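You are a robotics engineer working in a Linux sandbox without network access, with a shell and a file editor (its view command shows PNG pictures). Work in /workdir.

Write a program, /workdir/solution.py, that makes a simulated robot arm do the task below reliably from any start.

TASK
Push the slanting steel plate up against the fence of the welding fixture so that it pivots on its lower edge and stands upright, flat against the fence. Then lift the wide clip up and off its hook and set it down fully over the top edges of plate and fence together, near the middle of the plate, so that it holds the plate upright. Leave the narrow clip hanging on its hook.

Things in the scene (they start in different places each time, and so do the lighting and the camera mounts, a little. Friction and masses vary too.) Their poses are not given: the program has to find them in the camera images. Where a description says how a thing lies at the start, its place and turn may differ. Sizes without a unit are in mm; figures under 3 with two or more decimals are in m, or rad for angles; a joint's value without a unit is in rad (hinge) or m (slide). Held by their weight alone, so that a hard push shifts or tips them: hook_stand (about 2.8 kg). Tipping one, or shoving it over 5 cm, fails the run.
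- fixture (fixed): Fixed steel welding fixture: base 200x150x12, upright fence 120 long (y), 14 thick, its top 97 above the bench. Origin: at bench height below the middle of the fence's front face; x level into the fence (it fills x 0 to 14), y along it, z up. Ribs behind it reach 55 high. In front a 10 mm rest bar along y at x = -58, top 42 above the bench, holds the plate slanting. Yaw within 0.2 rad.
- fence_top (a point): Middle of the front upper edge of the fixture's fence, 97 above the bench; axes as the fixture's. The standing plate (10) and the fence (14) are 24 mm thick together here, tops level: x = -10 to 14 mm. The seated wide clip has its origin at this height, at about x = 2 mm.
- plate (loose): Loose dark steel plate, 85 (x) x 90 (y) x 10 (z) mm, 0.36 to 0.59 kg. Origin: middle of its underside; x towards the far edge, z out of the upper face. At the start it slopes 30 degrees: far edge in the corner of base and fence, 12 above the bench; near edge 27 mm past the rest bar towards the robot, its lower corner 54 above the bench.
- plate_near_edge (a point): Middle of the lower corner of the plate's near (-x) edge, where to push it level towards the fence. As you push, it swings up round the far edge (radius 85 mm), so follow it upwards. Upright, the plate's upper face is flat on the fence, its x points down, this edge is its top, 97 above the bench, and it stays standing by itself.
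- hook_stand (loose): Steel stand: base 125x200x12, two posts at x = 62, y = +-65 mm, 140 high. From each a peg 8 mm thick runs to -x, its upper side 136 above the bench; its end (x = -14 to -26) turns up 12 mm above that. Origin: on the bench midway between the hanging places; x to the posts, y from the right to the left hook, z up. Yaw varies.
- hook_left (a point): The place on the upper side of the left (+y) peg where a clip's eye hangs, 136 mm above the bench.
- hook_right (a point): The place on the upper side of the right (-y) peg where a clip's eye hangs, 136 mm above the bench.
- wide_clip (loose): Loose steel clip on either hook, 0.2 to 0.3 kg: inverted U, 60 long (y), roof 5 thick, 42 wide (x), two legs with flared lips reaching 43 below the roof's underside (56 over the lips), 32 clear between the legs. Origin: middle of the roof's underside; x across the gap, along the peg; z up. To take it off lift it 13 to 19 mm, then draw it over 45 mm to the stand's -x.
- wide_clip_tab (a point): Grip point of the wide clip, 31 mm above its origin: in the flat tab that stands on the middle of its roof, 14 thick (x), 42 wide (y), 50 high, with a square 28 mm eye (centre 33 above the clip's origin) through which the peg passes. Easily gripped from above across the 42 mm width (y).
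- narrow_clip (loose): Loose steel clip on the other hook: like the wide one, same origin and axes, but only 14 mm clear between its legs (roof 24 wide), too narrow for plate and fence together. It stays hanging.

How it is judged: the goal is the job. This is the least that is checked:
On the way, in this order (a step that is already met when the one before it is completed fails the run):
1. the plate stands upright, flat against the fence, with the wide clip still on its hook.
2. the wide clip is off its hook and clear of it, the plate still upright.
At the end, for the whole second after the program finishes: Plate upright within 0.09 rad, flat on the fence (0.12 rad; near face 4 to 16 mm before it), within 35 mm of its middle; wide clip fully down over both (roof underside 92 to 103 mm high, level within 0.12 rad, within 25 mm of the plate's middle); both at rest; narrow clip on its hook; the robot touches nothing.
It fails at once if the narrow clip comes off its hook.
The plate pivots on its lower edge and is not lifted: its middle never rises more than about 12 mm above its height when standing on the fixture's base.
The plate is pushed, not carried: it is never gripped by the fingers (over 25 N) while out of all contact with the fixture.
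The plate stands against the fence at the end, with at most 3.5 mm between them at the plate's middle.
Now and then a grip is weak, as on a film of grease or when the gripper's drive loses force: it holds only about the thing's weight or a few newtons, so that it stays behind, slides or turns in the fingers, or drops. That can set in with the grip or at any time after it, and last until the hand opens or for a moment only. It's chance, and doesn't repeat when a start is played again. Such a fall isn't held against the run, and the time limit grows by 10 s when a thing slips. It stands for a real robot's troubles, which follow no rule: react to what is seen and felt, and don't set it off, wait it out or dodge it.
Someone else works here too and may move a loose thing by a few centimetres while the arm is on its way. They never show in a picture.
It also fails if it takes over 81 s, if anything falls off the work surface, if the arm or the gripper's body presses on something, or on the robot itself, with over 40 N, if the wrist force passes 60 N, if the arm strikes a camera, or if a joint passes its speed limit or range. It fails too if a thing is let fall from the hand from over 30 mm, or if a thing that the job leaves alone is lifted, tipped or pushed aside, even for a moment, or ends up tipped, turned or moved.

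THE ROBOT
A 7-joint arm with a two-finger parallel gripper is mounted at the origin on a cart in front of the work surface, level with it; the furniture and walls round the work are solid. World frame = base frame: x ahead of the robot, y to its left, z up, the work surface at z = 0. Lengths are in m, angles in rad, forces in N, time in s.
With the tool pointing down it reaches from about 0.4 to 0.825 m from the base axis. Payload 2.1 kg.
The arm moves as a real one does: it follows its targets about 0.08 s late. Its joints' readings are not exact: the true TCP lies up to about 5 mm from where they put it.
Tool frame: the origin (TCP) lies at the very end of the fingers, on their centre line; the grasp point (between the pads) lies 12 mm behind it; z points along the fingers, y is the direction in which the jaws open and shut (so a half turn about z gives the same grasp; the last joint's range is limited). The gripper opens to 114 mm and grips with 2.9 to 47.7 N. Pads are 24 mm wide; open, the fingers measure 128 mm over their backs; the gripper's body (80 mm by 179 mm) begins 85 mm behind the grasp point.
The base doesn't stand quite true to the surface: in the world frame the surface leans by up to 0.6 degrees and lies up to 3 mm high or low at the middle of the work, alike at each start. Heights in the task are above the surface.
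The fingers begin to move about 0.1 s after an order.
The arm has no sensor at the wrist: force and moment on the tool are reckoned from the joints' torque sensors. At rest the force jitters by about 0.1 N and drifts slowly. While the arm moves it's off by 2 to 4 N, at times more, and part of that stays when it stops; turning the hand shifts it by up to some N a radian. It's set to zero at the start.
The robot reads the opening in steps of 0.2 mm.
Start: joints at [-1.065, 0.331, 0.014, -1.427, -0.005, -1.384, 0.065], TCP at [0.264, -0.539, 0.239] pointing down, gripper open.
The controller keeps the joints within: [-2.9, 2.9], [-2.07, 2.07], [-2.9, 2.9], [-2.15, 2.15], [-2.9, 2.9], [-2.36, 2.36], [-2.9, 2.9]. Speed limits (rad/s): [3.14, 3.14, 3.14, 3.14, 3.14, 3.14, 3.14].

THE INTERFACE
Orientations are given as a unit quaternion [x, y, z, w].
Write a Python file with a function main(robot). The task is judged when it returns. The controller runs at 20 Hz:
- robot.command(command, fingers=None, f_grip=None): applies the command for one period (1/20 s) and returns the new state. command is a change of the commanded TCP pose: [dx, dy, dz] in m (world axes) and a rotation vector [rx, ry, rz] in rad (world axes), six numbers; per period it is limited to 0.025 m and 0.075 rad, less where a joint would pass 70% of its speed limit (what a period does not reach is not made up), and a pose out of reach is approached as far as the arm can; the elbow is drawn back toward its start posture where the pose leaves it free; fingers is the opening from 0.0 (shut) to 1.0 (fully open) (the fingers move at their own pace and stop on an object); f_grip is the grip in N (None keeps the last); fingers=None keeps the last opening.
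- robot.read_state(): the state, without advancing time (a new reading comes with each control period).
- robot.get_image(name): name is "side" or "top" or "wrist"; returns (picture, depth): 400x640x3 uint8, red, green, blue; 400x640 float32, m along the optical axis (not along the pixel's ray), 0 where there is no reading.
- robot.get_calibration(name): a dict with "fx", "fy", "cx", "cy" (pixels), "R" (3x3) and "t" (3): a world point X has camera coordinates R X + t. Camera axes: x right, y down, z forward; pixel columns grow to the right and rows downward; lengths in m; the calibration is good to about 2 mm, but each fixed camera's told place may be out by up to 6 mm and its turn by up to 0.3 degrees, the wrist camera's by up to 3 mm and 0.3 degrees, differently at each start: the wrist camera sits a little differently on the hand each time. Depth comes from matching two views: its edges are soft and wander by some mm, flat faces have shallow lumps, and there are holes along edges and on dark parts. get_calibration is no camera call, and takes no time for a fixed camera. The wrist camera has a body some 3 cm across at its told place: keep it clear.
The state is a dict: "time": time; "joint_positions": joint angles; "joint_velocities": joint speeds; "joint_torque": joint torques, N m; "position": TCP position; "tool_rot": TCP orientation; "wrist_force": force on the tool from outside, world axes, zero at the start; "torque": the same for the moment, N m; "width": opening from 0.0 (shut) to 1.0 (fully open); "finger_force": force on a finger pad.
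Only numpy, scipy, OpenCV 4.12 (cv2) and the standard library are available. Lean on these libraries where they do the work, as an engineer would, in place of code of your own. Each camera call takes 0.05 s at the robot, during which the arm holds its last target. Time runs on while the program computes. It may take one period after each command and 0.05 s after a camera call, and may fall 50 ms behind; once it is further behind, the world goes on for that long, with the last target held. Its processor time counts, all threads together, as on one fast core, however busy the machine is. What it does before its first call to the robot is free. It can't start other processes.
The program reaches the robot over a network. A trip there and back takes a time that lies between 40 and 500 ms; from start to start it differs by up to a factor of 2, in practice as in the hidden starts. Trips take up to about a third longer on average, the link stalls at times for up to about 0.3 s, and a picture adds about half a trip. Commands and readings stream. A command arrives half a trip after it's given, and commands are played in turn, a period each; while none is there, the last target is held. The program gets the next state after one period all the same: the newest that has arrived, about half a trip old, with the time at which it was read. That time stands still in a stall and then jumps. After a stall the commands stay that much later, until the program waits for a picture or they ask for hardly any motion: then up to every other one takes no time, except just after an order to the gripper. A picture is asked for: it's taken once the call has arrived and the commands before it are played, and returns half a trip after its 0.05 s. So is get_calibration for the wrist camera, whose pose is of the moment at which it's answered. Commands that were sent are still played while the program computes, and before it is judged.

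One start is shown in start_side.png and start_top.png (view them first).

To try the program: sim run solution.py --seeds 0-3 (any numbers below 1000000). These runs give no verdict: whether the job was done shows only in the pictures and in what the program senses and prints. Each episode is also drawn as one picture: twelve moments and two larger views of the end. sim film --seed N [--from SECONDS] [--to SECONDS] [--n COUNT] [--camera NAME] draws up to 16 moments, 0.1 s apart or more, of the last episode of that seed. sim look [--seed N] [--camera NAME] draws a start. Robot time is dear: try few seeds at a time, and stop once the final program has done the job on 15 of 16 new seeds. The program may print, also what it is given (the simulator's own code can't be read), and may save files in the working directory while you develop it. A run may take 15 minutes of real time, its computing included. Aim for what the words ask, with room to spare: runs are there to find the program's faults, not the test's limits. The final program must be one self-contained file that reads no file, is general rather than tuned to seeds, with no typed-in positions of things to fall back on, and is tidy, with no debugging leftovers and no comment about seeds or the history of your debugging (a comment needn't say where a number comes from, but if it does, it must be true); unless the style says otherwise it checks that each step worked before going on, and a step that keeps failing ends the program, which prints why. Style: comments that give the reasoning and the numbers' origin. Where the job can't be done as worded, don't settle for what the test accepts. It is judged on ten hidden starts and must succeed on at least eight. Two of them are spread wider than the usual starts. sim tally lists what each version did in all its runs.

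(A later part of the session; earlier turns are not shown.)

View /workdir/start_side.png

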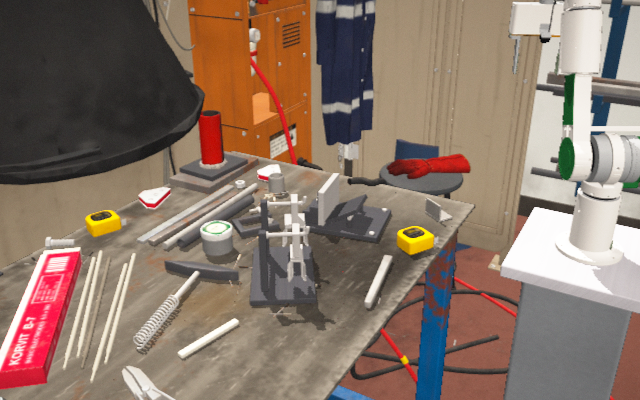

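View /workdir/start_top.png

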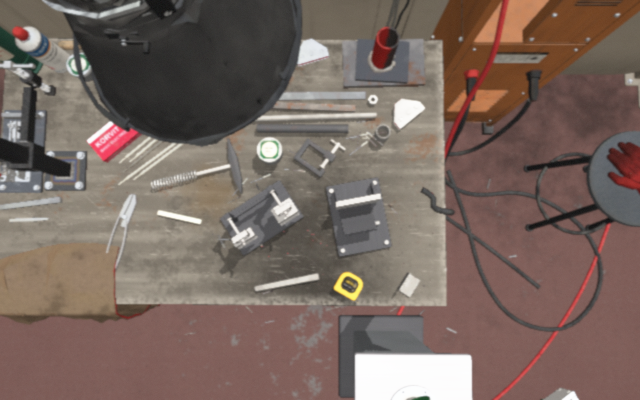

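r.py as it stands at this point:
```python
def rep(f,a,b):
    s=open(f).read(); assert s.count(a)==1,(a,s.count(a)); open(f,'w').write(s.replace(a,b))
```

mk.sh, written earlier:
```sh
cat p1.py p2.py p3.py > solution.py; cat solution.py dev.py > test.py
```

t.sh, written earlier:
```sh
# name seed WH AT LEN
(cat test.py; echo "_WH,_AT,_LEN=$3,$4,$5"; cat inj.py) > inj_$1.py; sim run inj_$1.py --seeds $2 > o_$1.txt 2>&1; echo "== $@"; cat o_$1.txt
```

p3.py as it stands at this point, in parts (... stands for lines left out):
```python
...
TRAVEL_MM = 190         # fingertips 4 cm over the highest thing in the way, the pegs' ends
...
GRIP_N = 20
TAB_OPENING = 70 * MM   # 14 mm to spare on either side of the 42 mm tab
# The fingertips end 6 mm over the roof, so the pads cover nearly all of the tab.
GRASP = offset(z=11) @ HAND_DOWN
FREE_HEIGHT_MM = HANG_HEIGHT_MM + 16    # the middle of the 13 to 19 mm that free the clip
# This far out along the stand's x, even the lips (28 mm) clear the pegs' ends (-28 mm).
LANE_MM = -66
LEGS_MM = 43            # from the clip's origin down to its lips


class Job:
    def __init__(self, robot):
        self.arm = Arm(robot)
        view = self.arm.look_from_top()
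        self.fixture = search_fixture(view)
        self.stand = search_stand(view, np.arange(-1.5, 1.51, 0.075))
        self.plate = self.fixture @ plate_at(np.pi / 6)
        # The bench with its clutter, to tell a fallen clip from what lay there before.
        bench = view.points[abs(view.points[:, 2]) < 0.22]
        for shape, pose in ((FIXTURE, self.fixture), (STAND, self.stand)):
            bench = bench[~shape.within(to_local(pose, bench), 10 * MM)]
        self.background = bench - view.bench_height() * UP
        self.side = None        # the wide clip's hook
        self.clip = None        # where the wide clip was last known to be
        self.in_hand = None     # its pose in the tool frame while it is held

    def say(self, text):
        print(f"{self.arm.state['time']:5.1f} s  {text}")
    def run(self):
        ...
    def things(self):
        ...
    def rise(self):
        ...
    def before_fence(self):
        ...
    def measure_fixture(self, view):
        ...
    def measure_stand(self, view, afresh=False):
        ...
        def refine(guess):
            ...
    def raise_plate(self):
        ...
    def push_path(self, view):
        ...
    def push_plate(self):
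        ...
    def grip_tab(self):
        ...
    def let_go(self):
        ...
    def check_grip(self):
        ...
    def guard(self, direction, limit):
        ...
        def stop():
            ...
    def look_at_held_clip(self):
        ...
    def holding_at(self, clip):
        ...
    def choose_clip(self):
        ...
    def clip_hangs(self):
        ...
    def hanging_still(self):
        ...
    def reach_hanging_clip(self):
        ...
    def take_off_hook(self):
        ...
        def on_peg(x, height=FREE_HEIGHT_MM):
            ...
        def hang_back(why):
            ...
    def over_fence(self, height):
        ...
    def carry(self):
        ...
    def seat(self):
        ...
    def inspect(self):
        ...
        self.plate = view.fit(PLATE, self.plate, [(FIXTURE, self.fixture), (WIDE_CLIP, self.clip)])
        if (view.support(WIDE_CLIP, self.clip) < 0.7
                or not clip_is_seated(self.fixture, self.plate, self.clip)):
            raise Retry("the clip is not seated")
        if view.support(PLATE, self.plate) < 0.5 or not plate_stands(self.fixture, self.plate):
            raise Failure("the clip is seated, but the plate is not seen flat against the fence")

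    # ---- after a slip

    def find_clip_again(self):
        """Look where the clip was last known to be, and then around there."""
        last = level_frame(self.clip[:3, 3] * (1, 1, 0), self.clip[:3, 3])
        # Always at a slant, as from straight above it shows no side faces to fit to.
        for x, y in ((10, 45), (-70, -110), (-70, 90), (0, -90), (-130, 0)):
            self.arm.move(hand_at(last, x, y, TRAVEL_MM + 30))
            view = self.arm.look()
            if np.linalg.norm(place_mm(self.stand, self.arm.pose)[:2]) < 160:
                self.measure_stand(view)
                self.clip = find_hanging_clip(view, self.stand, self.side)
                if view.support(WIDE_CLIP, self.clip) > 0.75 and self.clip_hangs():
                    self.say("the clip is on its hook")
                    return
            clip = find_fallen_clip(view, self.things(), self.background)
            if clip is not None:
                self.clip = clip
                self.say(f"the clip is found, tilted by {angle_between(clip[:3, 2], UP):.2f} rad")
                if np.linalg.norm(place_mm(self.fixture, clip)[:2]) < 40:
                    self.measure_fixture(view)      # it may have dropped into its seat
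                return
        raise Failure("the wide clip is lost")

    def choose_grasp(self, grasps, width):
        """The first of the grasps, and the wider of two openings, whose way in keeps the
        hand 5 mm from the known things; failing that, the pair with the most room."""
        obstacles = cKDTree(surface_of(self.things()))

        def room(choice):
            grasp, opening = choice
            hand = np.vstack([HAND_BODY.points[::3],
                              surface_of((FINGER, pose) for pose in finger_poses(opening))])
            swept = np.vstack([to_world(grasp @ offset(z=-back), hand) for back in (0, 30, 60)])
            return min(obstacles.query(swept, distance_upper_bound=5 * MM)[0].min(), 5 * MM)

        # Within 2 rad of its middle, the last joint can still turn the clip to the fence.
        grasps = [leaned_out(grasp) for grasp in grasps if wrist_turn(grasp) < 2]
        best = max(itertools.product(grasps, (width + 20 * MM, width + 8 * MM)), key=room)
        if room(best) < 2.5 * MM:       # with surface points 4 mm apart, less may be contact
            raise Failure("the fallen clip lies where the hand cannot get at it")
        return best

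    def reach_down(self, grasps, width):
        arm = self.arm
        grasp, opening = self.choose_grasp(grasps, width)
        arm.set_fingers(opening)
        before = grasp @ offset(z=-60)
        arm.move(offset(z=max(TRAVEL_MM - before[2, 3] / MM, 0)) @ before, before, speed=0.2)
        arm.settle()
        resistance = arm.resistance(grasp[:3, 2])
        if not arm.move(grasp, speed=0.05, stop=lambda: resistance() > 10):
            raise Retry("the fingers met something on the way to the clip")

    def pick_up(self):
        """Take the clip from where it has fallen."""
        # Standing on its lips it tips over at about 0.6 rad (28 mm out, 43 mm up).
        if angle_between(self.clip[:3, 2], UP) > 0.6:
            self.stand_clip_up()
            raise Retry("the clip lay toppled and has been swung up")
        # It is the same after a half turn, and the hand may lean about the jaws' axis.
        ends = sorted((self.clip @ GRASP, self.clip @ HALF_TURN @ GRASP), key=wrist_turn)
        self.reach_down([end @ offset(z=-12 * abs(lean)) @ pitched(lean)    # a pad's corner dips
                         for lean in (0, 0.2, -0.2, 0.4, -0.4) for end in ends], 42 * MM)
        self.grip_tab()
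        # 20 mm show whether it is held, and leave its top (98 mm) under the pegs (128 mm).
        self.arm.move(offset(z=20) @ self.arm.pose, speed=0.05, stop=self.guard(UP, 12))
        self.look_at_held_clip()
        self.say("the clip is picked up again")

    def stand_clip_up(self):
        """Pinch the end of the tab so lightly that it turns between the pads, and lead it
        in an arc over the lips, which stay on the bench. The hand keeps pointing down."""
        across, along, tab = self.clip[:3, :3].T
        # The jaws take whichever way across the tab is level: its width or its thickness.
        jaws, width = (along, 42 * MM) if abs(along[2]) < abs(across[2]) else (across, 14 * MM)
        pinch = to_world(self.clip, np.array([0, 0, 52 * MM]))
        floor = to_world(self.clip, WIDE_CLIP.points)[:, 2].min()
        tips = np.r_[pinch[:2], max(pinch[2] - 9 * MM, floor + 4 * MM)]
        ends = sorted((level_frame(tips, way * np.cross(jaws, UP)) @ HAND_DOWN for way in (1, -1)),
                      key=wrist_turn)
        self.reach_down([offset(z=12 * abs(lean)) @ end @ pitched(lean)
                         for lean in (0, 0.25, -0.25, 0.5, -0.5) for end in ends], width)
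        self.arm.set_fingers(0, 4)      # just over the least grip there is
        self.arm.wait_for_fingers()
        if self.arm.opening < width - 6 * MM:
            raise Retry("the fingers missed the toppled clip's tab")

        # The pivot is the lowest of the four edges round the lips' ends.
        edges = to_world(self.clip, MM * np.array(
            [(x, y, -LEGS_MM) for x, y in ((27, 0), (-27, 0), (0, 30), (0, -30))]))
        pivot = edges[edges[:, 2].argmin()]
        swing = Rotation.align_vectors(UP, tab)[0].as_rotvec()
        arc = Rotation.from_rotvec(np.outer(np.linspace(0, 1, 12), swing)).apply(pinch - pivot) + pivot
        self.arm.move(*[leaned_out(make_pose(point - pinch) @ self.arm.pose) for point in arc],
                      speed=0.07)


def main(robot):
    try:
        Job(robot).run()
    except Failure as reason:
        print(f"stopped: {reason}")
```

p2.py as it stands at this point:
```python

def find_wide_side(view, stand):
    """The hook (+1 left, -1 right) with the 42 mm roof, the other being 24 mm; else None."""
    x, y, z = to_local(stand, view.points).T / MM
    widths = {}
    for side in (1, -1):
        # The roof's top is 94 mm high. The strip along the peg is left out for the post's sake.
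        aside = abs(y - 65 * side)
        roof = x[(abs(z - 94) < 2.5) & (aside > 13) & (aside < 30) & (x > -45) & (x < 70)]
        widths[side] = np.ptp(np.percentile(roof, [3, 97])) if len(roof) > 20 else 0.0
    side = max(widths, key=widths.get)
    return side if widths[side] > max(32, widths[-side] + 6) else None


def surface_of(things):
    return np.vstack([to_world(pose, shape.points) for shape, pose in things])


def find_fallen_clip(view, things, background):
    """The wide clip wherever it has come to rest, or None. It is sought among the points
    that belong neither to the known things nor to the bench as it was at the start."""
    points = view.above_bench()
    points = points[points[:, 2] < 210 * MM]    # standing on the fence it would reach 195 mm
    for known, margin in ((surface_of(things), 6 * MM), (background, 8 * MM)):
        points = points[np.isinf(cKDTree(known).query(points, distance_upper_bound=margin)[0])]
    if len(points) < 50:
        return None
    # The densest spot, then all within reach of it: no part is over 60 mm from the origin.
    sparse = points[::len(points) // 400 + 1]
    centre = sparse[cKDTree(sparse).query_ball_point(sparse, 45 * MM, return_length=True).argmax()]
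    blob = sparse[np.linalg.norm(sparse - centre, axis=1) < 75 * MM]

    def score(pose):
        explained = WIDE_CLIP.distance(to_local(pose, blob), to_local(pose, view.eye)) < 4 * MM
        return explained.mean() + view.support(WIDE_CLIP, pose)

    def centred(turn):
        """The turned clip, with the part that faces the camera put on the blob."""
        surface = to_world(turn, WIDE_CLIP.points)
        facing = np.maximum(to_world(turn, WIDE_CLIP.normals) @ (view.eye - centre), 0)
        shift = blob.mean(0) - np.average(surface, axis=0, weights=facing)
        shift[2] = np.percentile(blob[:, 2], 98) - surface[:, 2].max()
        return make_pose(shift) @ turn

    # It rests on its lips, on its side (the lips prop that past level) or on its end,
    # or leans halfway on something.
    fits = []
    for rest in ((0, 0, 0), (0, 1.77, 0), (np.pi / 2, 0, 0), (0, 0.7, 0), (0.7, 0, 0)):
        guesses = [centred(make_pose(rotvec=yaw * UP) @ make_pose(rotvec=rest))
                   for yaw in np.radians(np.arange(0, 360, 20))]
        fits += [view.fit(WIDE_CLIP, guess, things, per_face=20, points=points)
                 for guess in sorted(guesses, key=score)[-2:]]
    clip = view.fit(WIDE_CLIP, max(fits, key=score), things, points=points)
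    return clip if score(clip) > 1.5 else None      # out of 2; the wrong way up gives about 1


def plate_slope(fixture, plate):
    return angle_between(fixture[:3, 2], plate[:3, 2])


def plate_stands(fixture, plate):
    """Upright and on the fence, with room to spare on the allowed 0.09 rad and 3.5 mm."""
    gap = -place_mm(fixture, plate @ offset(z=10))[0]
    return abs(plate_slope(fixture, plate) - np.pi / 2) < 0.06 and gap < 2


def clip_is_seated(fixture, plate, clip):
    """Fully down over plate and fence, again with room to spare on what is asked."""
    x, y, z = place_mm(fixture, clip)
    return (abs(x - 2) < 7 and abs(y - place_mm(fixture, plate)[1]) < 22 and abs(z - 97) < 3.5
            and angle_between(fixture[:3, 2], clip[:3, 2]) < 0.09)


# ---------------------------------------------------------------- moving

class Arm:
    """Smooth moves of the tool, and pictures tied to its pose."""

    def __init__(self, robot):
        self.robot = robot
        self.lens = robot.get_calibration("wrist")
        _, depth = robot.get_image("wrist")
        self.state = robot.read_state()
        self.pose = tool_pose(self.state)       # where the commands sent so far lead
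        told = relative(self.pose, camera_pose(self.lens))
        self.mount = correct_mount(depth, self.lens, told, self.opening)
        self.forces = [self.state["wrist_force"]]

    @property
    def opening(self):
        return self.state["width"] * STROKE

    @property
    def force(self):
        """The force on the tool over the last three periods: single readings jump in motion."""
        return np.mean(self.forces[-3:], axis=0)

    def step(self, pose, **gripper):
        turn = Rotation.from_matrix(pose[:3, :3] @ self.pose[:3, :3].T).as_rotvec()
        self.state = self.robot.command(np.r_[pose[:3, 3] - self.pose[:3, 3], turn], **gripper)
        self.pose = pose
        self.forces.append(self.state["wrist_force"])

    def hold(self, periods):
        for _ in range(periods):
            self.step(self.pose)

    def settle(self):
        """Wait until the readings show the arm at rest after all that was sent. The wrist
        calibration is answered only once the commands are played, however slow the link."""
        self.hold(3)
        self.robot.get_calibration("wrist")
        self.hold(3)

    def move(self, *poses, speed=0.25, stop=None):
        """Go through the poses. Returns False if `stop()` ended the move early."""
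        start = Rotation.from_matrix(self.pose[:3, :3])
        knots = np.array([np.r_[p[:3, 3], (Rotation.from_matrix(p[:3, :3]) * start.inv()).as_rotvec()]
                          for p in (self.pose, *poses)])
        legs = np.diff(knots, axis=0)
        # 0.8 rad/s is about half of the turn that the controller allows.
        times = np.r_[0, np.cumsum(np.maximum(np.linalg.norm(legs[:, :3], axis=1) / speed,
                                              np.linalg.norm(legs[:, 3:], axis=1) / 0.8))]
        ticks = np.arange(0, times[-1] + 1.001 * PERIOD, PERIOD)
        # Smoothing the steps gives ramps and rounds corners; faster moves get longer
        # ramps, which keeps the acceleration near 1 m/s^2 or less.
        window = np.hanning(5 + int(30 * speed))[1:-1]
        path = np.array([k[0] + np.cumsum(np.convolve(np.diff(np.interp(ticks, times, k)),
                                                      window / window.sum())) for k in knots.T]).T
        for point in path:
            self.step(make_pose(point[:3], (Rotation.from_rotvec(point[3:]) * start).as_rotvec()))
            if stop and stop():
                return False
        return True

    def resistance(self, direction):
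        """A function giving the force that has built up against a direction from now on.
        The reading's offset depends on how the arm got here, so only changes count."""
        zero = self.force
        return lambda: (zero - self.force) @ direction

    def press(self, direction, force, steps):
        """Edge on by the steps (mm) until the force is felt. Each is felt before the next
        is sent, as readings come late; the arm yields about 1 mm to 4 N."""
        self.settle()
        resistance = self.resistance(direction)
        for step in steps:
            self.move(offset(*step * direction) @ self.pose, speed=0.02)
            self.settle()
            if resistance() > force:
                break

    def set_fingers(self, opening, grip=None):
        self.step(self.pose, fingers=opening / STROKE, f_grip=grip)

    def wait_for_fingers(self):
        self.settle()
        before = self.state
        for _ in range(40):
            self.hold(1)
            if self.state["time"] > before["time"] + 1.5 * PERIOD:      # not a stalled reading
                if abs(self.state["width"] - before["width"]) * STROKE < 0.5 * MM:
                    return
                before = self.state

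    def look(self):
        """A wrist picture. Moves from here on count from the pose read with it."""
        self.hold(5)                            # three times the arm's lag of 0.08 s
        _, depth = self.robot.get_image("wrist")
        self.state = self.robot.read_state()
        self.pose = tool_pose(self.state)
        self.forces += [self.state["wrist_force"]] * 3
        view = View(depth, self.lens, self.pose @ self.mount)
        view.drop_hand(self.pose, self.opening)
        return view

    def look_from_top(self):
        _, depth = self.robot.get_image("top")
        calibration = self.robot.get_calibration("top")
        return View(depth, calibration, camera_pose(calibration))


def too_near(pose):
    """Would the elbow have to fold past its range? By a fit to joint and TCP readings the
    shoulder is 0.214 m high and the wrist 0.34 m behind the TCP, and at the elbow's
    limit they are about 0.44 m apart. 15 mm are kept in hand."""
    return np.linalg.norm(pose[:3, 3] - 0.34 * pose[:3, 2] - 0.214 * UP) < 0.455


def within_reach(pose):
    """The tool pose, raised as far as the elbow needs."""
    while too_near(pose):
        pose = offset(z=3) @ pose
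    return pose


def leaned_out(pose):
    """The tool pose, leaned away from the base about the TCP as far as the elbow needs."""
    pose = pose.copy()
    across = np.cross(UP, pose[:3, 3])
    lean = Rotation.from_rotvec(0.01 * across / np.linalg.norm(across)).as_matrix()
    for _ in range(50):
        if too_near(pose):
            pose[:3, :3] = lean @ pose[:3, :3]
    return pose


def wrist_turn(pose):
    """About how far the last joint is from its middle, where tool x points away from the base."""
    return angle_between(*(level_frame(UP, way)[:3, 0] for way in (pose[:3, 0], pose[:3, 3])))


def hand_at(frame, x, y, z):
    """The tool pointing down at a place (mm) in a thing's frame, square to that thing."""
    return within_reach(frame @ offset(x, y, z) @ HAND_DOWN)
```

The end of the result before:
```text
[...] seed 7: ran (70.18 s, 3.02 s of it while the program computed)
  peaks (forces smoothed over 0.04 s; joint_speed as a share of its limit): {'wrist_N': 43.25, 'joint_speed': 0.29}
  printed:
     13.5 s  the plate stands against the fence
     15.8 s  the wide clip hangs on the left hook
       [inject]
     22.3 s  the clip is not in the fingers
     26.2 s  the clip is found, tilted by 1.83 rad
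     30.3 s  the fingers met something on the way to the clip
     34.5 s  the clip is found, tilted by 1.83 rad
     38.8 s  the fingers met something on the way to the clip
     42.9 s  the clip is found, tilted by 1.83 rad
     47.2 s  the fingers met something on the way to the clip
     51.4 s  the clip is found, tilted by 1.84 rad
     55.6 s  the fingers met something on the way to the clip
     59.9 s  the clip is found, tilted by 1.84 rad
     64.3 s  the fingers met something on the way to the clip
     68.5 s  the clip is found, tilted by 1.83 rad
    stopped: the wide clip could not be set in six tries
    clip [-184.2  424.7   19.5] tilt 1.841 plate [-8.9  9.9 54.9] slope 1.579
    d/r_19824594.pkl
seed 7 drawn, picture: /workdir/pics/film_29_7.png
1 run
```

```bash
cd /workdir; python3 show.py 19824594 7 29 31.5
```

View /workdir/t.png

View /workdir/pics/film_27_5.png

```text
1 0.5 anchor [-0. -0.  0.] w 113.9 ff 0.0 None fix [545.  20.   0.] st [530. 410.   0.]
2 4.1 anchor [-2.  -3.   2.1] w 29.9 ff 0.0 None fix [536.   19.6  -3.6] st [530. 410.   0.]
3 5.5 anchor [-1.1 -0.1 -0.7] w 29.9 ff 0.0 None fix [536.1  19.2  -3.8] st [530. 410.   0.]
4 13.5 anchor [2.7 0.6 0.8] w 29.9 ff 0.0 None fix [536.4  18.7  -3.2] st [530. 410.   0.]
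5 15.8 anchor [-1.6 -0.4  0.1] w 29.9 ff 0.0 None fix [536.4  18.7  -3.2] st [524.2 410.7  -2.1]
6 17.4 anchor [0.2 0.1 0.2] w 69.9 ff 0.0 (array([ 0.,  0., 11.]), array([-0.,  0.,  0.])) fix [536.4  18.7  -3.2] st [522.2 409.3  -0.9]
7 20.3 anchor [-0.3 -0.1 -0.6] w 42.1 ff 20.0 None fix [536.4  18.7  -3.2] st [522.2 409.3  -0.9]
8 26.2 anchor [-0.1  0.2  0.5] w 51.2 ff 0.0 None fix [536.4  18.7  -3.2] st [525.5 409.1  -1.3]
9 34.5 anchor [ 0.5 -0.3 -0. ] w 81.9 ff 0.0 None fix [536.4  18.7  -3.2] st [525.5 409.1  -1.3]
10 42.9 anchor [-0. -0. -0.] w 81.9 ff 0.0 None fix [536.4  18.7  -3.2] st [525.5 409.1  -1.3]
11 51.4 anchor [-0.  0. -0.] w 81.9 ff 0.0 None fix [536.4  18.7  -3.2] st [525.5 409.1  -1.3]
12 59.9 anchor [ 0.  -0.   0.1] w 81.9 ff 0.0 None fix [536.4  18.7  -3.2] st [525.5 409.1  -1.3]
13 68.5 anchor [-0.  0. -0.] w 81.9 ff 0.0 None fix [536.4  18.7  -3.2] st [525.5 409.1  -1.3]
29.04 [ 0.   0.  -0.3] [338.1 452.8  63.4] [-1.4  2.3  0.6] 62.0 0.0 {}
29.08 [ 0.   0.  -1.2] [338.2 452.8  63.4] [-1.2  2.2  0.6] 62.0 0.0 {}
29.14 [ 0.   0.  -2.2] [338.1 452.8  63.2] [-1.2  2.3  0.6] 62.0 0.0 {}
29.18 [ 0.   0.  -2.5] [338.1 452.8  63.1] [-0.9  2.2  0.7] 62.0 0.0 {}
29.25 [ 0.   0.  -2.5] [338.2 453.   62. ] [-1.   1.8  0.5] 62.0 0.0 {}
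29.29 [ 0.   0.  -2.5] [338.2 453.   60.6] [-1.8  1.8  0.8] 62.0 0.0 {}
29.34 [ 0.   0.  -2.5] [338.2 452.9  58.3] [-0.9  1.4  1.1] 62.0 0.0 {}
29.40 [ 0.   0.  -2.5] [338.  452.8  55.2] [-1.   1.3  0.4] 62.0 0.0 {}
29.44 [ 0.   0.  -2.5] [338.  452.7  53.1] [-0.8  1.6 -0.2] 62.0 0.0 {}
29.48 [ 0.   0.  -2.5] [337.9 452.7  51.2] [-0.5  1.9  0. ] 62.0 0.0 {}
29.54 [ 0.   0.  -2.5] [338.  452.7  48.4] [-0.7  2.2  0.5] 62.0 0.0 {}
29.60 [ 0.   0.  -2.5] [338.  452.7  45.5] [-1.6  1.7  0.5] 62.0 0.0 {}
29.65 [ 0.   0.  -2.5] [338.  452.7  43. ] [-2.3  1.4  0.4] 62.0 0.0 {}
29.69 [ 0.   0.  -2.5] [338.  452.7  40.9] [-2.6  1.8 -0. ] 62.0 0.0 {}
29.74 [ 0.   0.  -2.5] [338.  452.7  38.5] [-2.4  1.3  0. ] 62.0 0.0 {}
29.80 [ 0.   0.  -2.5] [338.  452.7  35.6] [-2.7  1.5  0.3] 62.0 0.0 {}
29.85 [ 0.   0.  -2.5] [338.  452.8  33.1] [-2.6  1.1  0.4] 62.0 0.0 {}
29.89 [ 0.   0.  -2.5] [338.  452.8  31. ] [-2.7  0.8 -0.6] 62.0 0.0 {}
29.95 [ 0.   0.  -2.5] [338.  452.8  28.1] [-2.   1.2  0.8] 62.0 0.0 {}
30.00 [ 0.   0.  -2.5] [338.1 452.8  25.6] [-1.9  1.4  0.8] 62.0 0.0 {}
30.04 [ 0.   0.  -2.5] [338.  452.8  23.5] [-2.1  1.6  0.7] 62.0 0.0 {}
30.09 [ 0.   0.  -2.5] [338.1 452.8  21. ] [-2.1  1.8  1. ] 62.0 0.0 {}
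30.14 [ 0.   0.  -2.5] [338.1 452.8  18.5] [-3.1  1.9  1.3] 62.0 0.0 {}
30.19 [ 0.   0.  -2.5] [338.1 452.8  16. ] [-3.1  2.2  1.8] 62.0 0.0 {}
30.24 [ 0.   0.  -2.2] [338.1 452.8  13.5] [-2.8  2.3  1.5] 62.0 0.4 {}
30.27 [ 0.   0.  -1.3] [338.1 452.7  13.2] [-4.4  1.5 14. ] 62.0 6.1 {}
30.34 [ 0.   0.  -0.3] [338.1 452.7  12.9] [-7.7  0.7 31.9] 62.0 16.3 {}
30.39 [0. 0. 0.] [338.1 452.8  12.8] [-9.1 -1.8 34.4] 62.0 16.4 {'fingers': 0.7192557534403209, 'f_grip': None}
30.44 [0. 0. 0.] [338.2 452.7  12.7] [-10.5  -2.3  40.4] 62.0 19.8 {}
30.48 [0. 0. 0.] [338.2 452.8  12.6] [-10.9  -3.   41. ] 62.0 19.9 {}
30.54 [0. 0. 0.] [338.2 452.8  12.6] [-11.3  -3.1  41.7] 62.0 20.1 {}
30.71 [0. 0. 0.] [337.9 459.9  13.5] [-12.6   4.1  31.5] 76.7 15.3 {}
30.77 [0. 0. 0.] [337.6 461.9  13.6] [-12.4   5.   31.9] 80.7 15.7 {}
30.82 [0. 0. 0.] [337.6 462.3  13.6] [-12.    5.1  32.1] 81.4 15.9 {}
30.88 [0. 0. 0.] [337.6 462.4  13.6] [-11.5   5.   31.8] 81.9 15.9 {}
30.92 [0. 0. 0.] [337.5 462.5  13.6] [-11.4   4.9  31.7] 81.9 15.8 {}
30.97 [0.  0.  0.3] [337.5 462.5  13.6] [-11.6   4.8  31.7] 81.9 15.9 {}
31.02 [0.  0.  1.2] [337.5 462.5  13.6] [-11.3   4.6  31.7] 81.9 15.9 {}
31.07 [0.  0.  2.8] [337.5 462.5  13.6] [-11.1   4.6  31.7] 81.9 15.8 {}
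31.12 [0.  0.  4.7] [337.5 462.5  13.6] [-11.    4.6  31.5] 81.9 15.7 {}
31.16 [0.  0.  6.3] [337.5 462.5  13.6] [-11.1   4.6  30.7] 81.9 15.4 {}
31.22 [0.  0.  7.2] [337.4 462.5  13.8] [-9.3  5.8 23.8] 81.9 11.9 {}
31.26 [0.  0.  7.5] [337.4 462.5  13.9] [-7.7  7.3 19.4] 81.9 9.8 {}
31.32 [0.  0.  7.3] [337.  457.9  14.8] [-3.5  3.1 -0.5] 81.9 0.0 {}
31.37 [0.  0.  6.6] [336.  451.1  17.9] [-3.   1.9 -0.4] 81.9 0.0 {}
31.42 [0.  0.  5.2] [336.3 448.8  23.6] [-2.5  1.2 -0.4] 81.9 0.0 {}
31.47 [0.  0.  3.4] [336.1 449.4  31. ] [-2.4  1.1 -1.2] 81.9 0.0 {}
```

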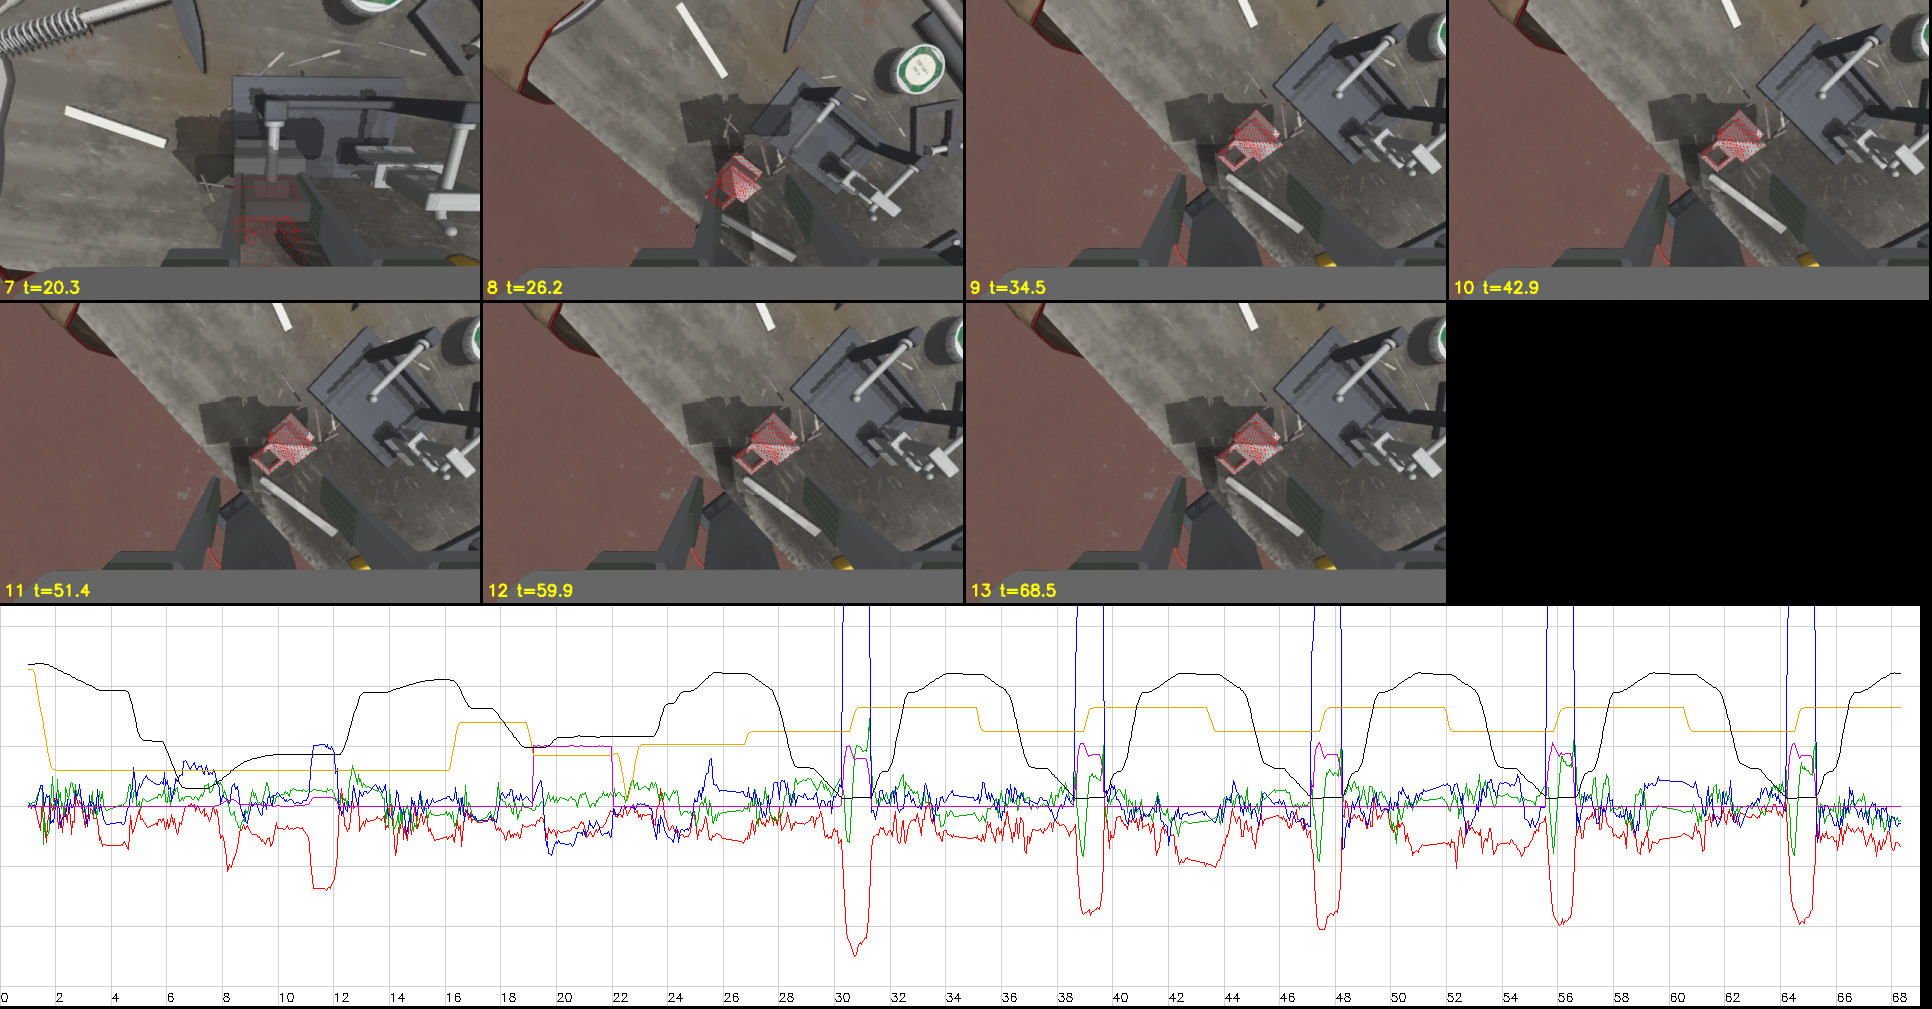

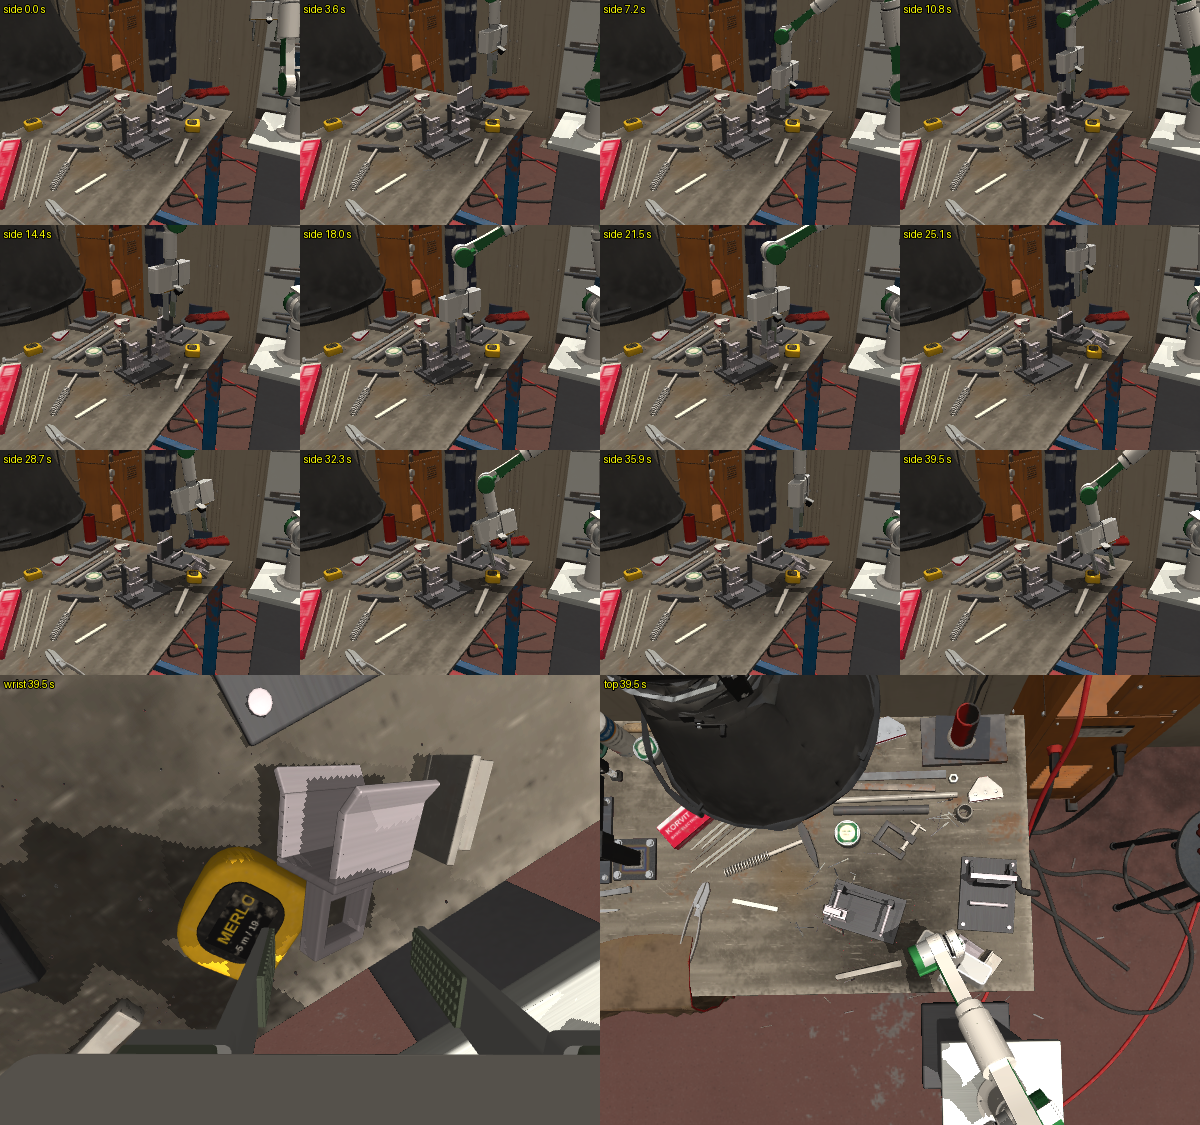

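```bash
cd /workdir; python3 - <<'E'
from r import rep
s=open('p3.py').read()
a=s.index('    # ---- after a slip');b=s.index('def main(')
s=s[:a]+'''    # ---- after a slip

    def find_clip_again(self):
        """Look where the clip was last known to be, and then around there."""
        self.arm.set_fingers(STROKE)        # wide open they hide least
        last = level_frame(self.clip[:3, 3] * (1, 1, 0), self.clip[:3, 3])
        # Always at a slant, as from straight above it shows no side faces to fit to.
        for x, y in ((-10, 0), (-70, -110), (-70, 90), (40, 0), (-130, 0)):
            self.arm.move(hand_at(last, x, y, TRAVEL_MM + 30))
            view = self.arm.look()
            if np.linalg.norm(place_mm(self.stand, self.arm.pose)[:2]) < 130:
                self.measure_stand(view)
                self.clip = find_hanging_clip(view, self.stand, self.side)
                if view.support(WIDE_CLIP, self.clip) > 0.7 and self.clip_hangs():
                    self.say("the clip is on its hook")
                    return
            clip = find_fallen_clip(view, self.things(), self.background)
            if clip is not None:
                self.clip, self.bench = clip, view.bench_height()
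                self.obstacles = np.vstack([surface_of(self.things()), clutter_around(view, clip)])
                self.say(f"the clip is found, tilted by {angle_between(clip[:3, 2], UP):.2f} rad")
                if np.linalg.norm(place_mm(self.fixture, clip)[:2]) < 40:
                    self.measure_fixture(view)      # it may have dropped into its seat
                return
        raise Failure("the wide clip is lost")

    def reach_down(self, grasps, width):
        """Go to the first of the grasps, with the wider of two openings, whose way in keeps
        the hand 5 mm from all obstacles. Returns False if there is none."""
        arm, obstacles = self.arm, cKDTree(self.obstacles)
        # Within 2 rad of its middle, the last joint can still turn the clip to the fence.
        grasps = [leaned_out(grasp) for grasp in grasps if wrist_turn(grasp) < 2]
        for grasp, opening in itertools.product(grasps, (width + 20 * MM, width + 10 * MM)):
            hand = np.vstack([HAND_BODY.points[::3],
                              surface_of((FINGER, pose) for pose in finger_poses(opening))])
            swept = np.vstack([to_world(grasp @ offset(z=-back), hand) for back in (0, 30, 60)])
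            if (swept[:, 2].min() > self.bench
                    and np.isinf(obstacles.query(swept, distance_upper_bound=5 * MM)[0]).all()):
                break
        else:
            return False
        arm.set_fingers(opening)
        before = grasp @ offset(z=-60)
        arm.move(offset(z=max(TRAVEL_MM - before[2, 3] / MM, 0)) @ before, before, speed=0.2)
        arm.settle()
        resistance = arm.resistance(grasp[:3, 2])
        if not arm.move(grasp, speed=0.035, stop=lambda: resistance() > 7):
            arm.move(before, speed=0.15)
            raise Retry("the fingers met something on the way to the clip")
        return True

    def pick_up(self):
        """Take the clip from where it has fallen."""
        # Standing on its lips it tips over at about 0.6 rad (28 mm out, 43 mm up).
        if angle_between(self.clip[:3, 2], UP) > 0.6:
            if self.stand_clip_up():
                raise Retry("the clip lay toppled and has been swung up")
            self.move_toppled_clip()
            raise Retry("the toppled clip has been moved to where there is room")
        # It is the same after a half turn; the hand may lean about the jaws' axis, which
        # dips a corner of the pads, and may take only the tab's upper half.
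        ends = sorted((self.clip @ GRASP, self.clip @ HALF_TURN @ GRASP), key=wrist_turn)
        if not self.reach_down([end @ offset(z=-higher - 12 * abs(lean)) @ pitched(lean)
                                for higher in (0, 20) for lean in LEANS for end in ends], 42 * MM):
            raise Failure("the fallen clip stands where the hand cannot get at it")
        self.grip_tab()
        # 20 mm show whether it is held, and leave its top (98 mm) under the pegs (128 mm).
        self.arm.move(offset(z=20) @ self.arm.pose, speed=0.05, stop=self.guard(UP, 12))
        self.look_at_held_clip()
        self.say("the clip is picked up again")

    def clip_lies_on_side(self):
        """A toppled clip lies on a leg, with its y level, or else on an end, with its x level."""
        return abs(self.clip[2, 1]) < abs(self.clip[2, 0])

    def pinch_toppled_clip(self, places, width, grip):
        """Close the fingers across the clip's level axis, their tips at one of the places.
        Returns False if there is no room for that."""
        jaws = self.clip[:3, 1 if self.clip_lies_on_side() else 0]
        grasps = [offset(z=12 * abs(lean)) @ end @ pitched(lean) for tips in places for lean in LEANS
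                  for end in sorted((level_frame(tips, way * np.cross(jaws, UP)) @ HAND_DOWN
                                     for way in (1, -1)), key=wrist_turn)]
        if not self.reach_down(grasps, width):
            return False
        self.arm.set_fingers(0, grip)
        self.arm.wait_for_fingers()
        if self.arm.opening < width - 6 * MM:
            raise Retry("the fingers missed the toppled clip")
        return True

    def stand_clip_up(self):
        """Pinch the end of the tab so lightly (4 N) that it turns between the pads, and lead
        it in an arc over the lips, which stay on the bench. The hand keeps pointing down."""
        pinch = to_world(self.clip, np.array([0, 0, 52 * MM]))
        floor = to_world(self.clip, WIDE_CLIP.points)[:, 2].min()
        places = [np.r_[pinch[:2], max(pinch[2] - below * MM, floor + 4 * MM)] for below in (9, 2)]
        if not self.pinch_toppled_clip(places, (42 if self.clip_lies_on_side() else 14) * MM, 4):
            return False
        # The pivot is the lowest of the four edges round the lips' ends.
        edges = to_world(self.clip, MM * np.array(
            [(x, y, -LEGS_MM) for x, y in ((27, 0), (-27, 0), (0, 30), (0, -30))]))
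        pivot = edges[edges[:, 2].argmin()]
        swing = Rotation.align_vectors(UP, self.clip[:3, 2])[0].as_rotvec()
        arc = Rotation.from_rotvec(np.outer(np.linspace(0, 1, 12), swing)).apply(pinch - pivot) + pivot
        self.arm.move(*[leaned_out(make_pose(point - pinch) @ self.arm.pose) for point in arc],
                      speed=0.07)
        return True

    def move_toppled_clip(self):
        """Take the clip by its middle, which stands higher than the tab, and lay it down on
        the nearest patch of bare bench that has room to stand it up."""
        arm, middle = self.arm, self.clip[:3, 3]
        width, top = (60, 21) if self.clip_lies_on_side() else (42, 30)
        places = [middle + (top - depth) * MM * UP for depth in (20, 13, 7)]
        if not self.pinch_toppled_clip(places, width * MM, GRIP_N):
            raise Failure("the toppled clip lies where the hand cannot get at it")

        # The patch, with x towards the tab: from where the clip will stand to the fingers.
        patch = MM * np.array([(x, y, 0) for x in range(-100, 71, 10) for y in range(-40, 41, 10)])
        patch = to_world(level_frame(middle, self.clip[:3, 2]), patch)
        bare = cKDTree(self.background[abs(self.background[:, 2]) < 8 * MM, :2])
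        taken = cKDTree(self.obstacles[:, :2])
        tall = cKDTree(self.obstacles[self.obstacles[:, 2] > 85 * MM, :2])  # in the body's way
        drop = self.bench + 2 * MM - to_world(self.clip, WIDE_CLIP.points)[:, 2].min()
        shifts = np.arange(-0.15, 0.151, 0.025)
        for x, y, yaw in sorted(itertools.product(shifts, shifts, np.arange(-1.5, 1.6, 0.5)),
                                key=lambda move: np.hypot(*move[:2]) + 0.03 * abs(move[2])):
            motion = make_pose(middle + (x, y, drop), yaw * UP) @ make_pose(-middle)
            goal, tab = motion @ arm.pose, (motion @ self.clip @ offset(z=52))[:3, 3]
            area = to_world(motion, patch)[:, :2]
            if (wrist_turn(goal) < 2 and not too_near(make_pose(tab) @ HAND_DOWN)
                    and tall.query(tab[:2])[0] > 100 * MM
                    and np.isinf(taken.query(area, distance_upper_bound=10 * MM)[0]).all()
                    and bare.query(area)[0].max() < 10 * MM):
                break
        else:
            raise Failure("there is no room nearby to stand the toppled clip up")
        # Over the highest thing on the way there.
        way = cKDTree(np.linspace(middle[:2], goal[:2, 3], 10))
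        passed = self.obstacles[way.query(self.obstacles[:, :2])[0] < 100 * MM]
        lift = offset(z=passed[:, 2].max(initial=0) / MM + 20)
        arm.move(lift @ arm.pose, lift @ make_pose(-drop * UP) @ goal, offset(z=10) @ goal, speed=0.15)
        resistance = arm.resistance(-UP)
        arm.move(goal, speed=0.025, stop=lambda: resistance() > 7)
        self.clip = motion @ self.clip


'''+s[b:]
open('p3.py','w').write(s)
rep('p3.py','''to its lips
''','''to its lips
LEANS = (0, 0.2, -0.2, 0.4, -0.4)       # of the hand about the jaws' axis, to get past things
''')
rep('p3.py','''while it is held
''','''while it is held
        self.bench = None       # round a fallen clip: the bench's height ...
        self.obstacles = None   # ... and points on all that stands there
''')
rep('p2.py','''def plate_slope(''','''def clutter_around(view, clip):
    """Points on whatever else lies on the bench within 30 cm of the clip, less stray ones."""
    points = view.above_bench()
    points = points[np.linalg.norm(points - clip[:3, 3], axis=1) < 0.3]
    on_clip = cKDTree(to_world(clip, WIDE_CLIP.points))
    points = points[np.isinf(on_clip.query(points, distance_upper_bound=6 * MM)[0])]
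    # A real surface has some 25 points within 5 mm, at this distance from the camera.
    return points[cKDTree(points).query_ball_point(points, 5 * MM, return_length=True) >= 10]


def plate_slope(''')
E
sh mk.sh; sh t.sh c 2 "((-10,-200,52),-1.3,(0,0.8,0))" None 0; sh t.sh f 5 "'carry'" 28 5;  sh t.sh h 7 "'look_at_held_clip'" 34 4
```

```text
== c 2 ((-10,-200,52),-1.3,(0,0.8,0)) None 0
seed 2: ran (34.29 s, 1.46 s of it while the program computed)
  peaks (forces smoothed over 0.04 s; joint_speed as a share of its limit): {'wrist_N': 9.59, 'joint_speed': 0.19}
  printed:
     13.1 s  the plate stands against the fence
     15.0 s  the wide clip hangs on the right hook
     22.0 s  the wide clip is off its hook
     26.1 s  [inject topple]
     31.9 s  the clip is found, tilted by 1.84 rad
    stopped: the toppled clip lies where the hand cannot get at it
    clip [-165.1   17.    21.2] tilt 1.838 plate [-9.4  7.6 54.8] slope 1.578
    d/r_19921427.pkl
seed 2 drawn, picture: /workdir/pics/film_30_2.png
1 run
== f 5 'carry' 28 5
seed 5: ran (68.35 s, 2.16 s of it while the program computed)
  peaks (forces smoothed over 0.04 s; joint_speed as a share of its limit): {'wrist_N': 8.91, 'joint_speed': 0.29}
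  printed:
     13.0 s  the plate stands against the fence
     15.3 s  the wide clip hangs on the right hook
     22.1 s  the wide clip is off its hook
       [inject]
     23.9 s  the clip is not in the fingers
     27.2 s  the clip is found, tilted by 1.45 rad
     36.0 s  the toppled clip has been moved to where there is room
     39.7 s  the clip is found, tilted by 1.84 rad
     47.1 s  the clip lay toppled and has been swung up
     50.3 s  the clip is found, tilted by 0.02 rad
     56.1 s  the clip is picked up again
     66.9 s  done: the plate stands against the fence under the wide clip
    clip [ 2.4 -1.8 97.4] tilt 0.018 plate [-9.3 -2.  54.9] slope 1.575
    d/r_20027946.pkl
seed 5 drawn, picture: /workdir/pics/film_31_5.png
1 run
== h 7 'look_at_held_clip' 34 4
seed 7: ran (75.56 s, 2.01 s of it while the program computed)
  peaks (forces smoothed over 0.04 s; joint_speed as a share of its limit): {'wrist_N': 7.21, 'joint_speed': 0.29}
  printed:
     13.1 s  the plate stands against the fence
     15.5 s  the wide clip hangs on the left hook
       [inject]
     21.9 s  the clip is not in the fingers
     25.8 s  the clip is found, tilted by 1.84 rad
     33.5 s  the toppled clip has been moved to where there is room
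     39.0 s  the clip is found, tilted by 1.84 rad
     48.1 s  the clip lay toppled and has been swung up
     52.8 s  the clip is found, tilted by 0.02 rad
     59.8 s  the clip is picked up again
     74.1 s  done: the plate stands against the fence under the wide clip
    clip [ 2.5 12.  97.2] tilt 0.009 plate [-8.9 12.  55. ] slope 1.582
    d/r_20144708.pkl
seed 7 drawn, picture: /workdir/pics/film_32_7.png
1 run
```

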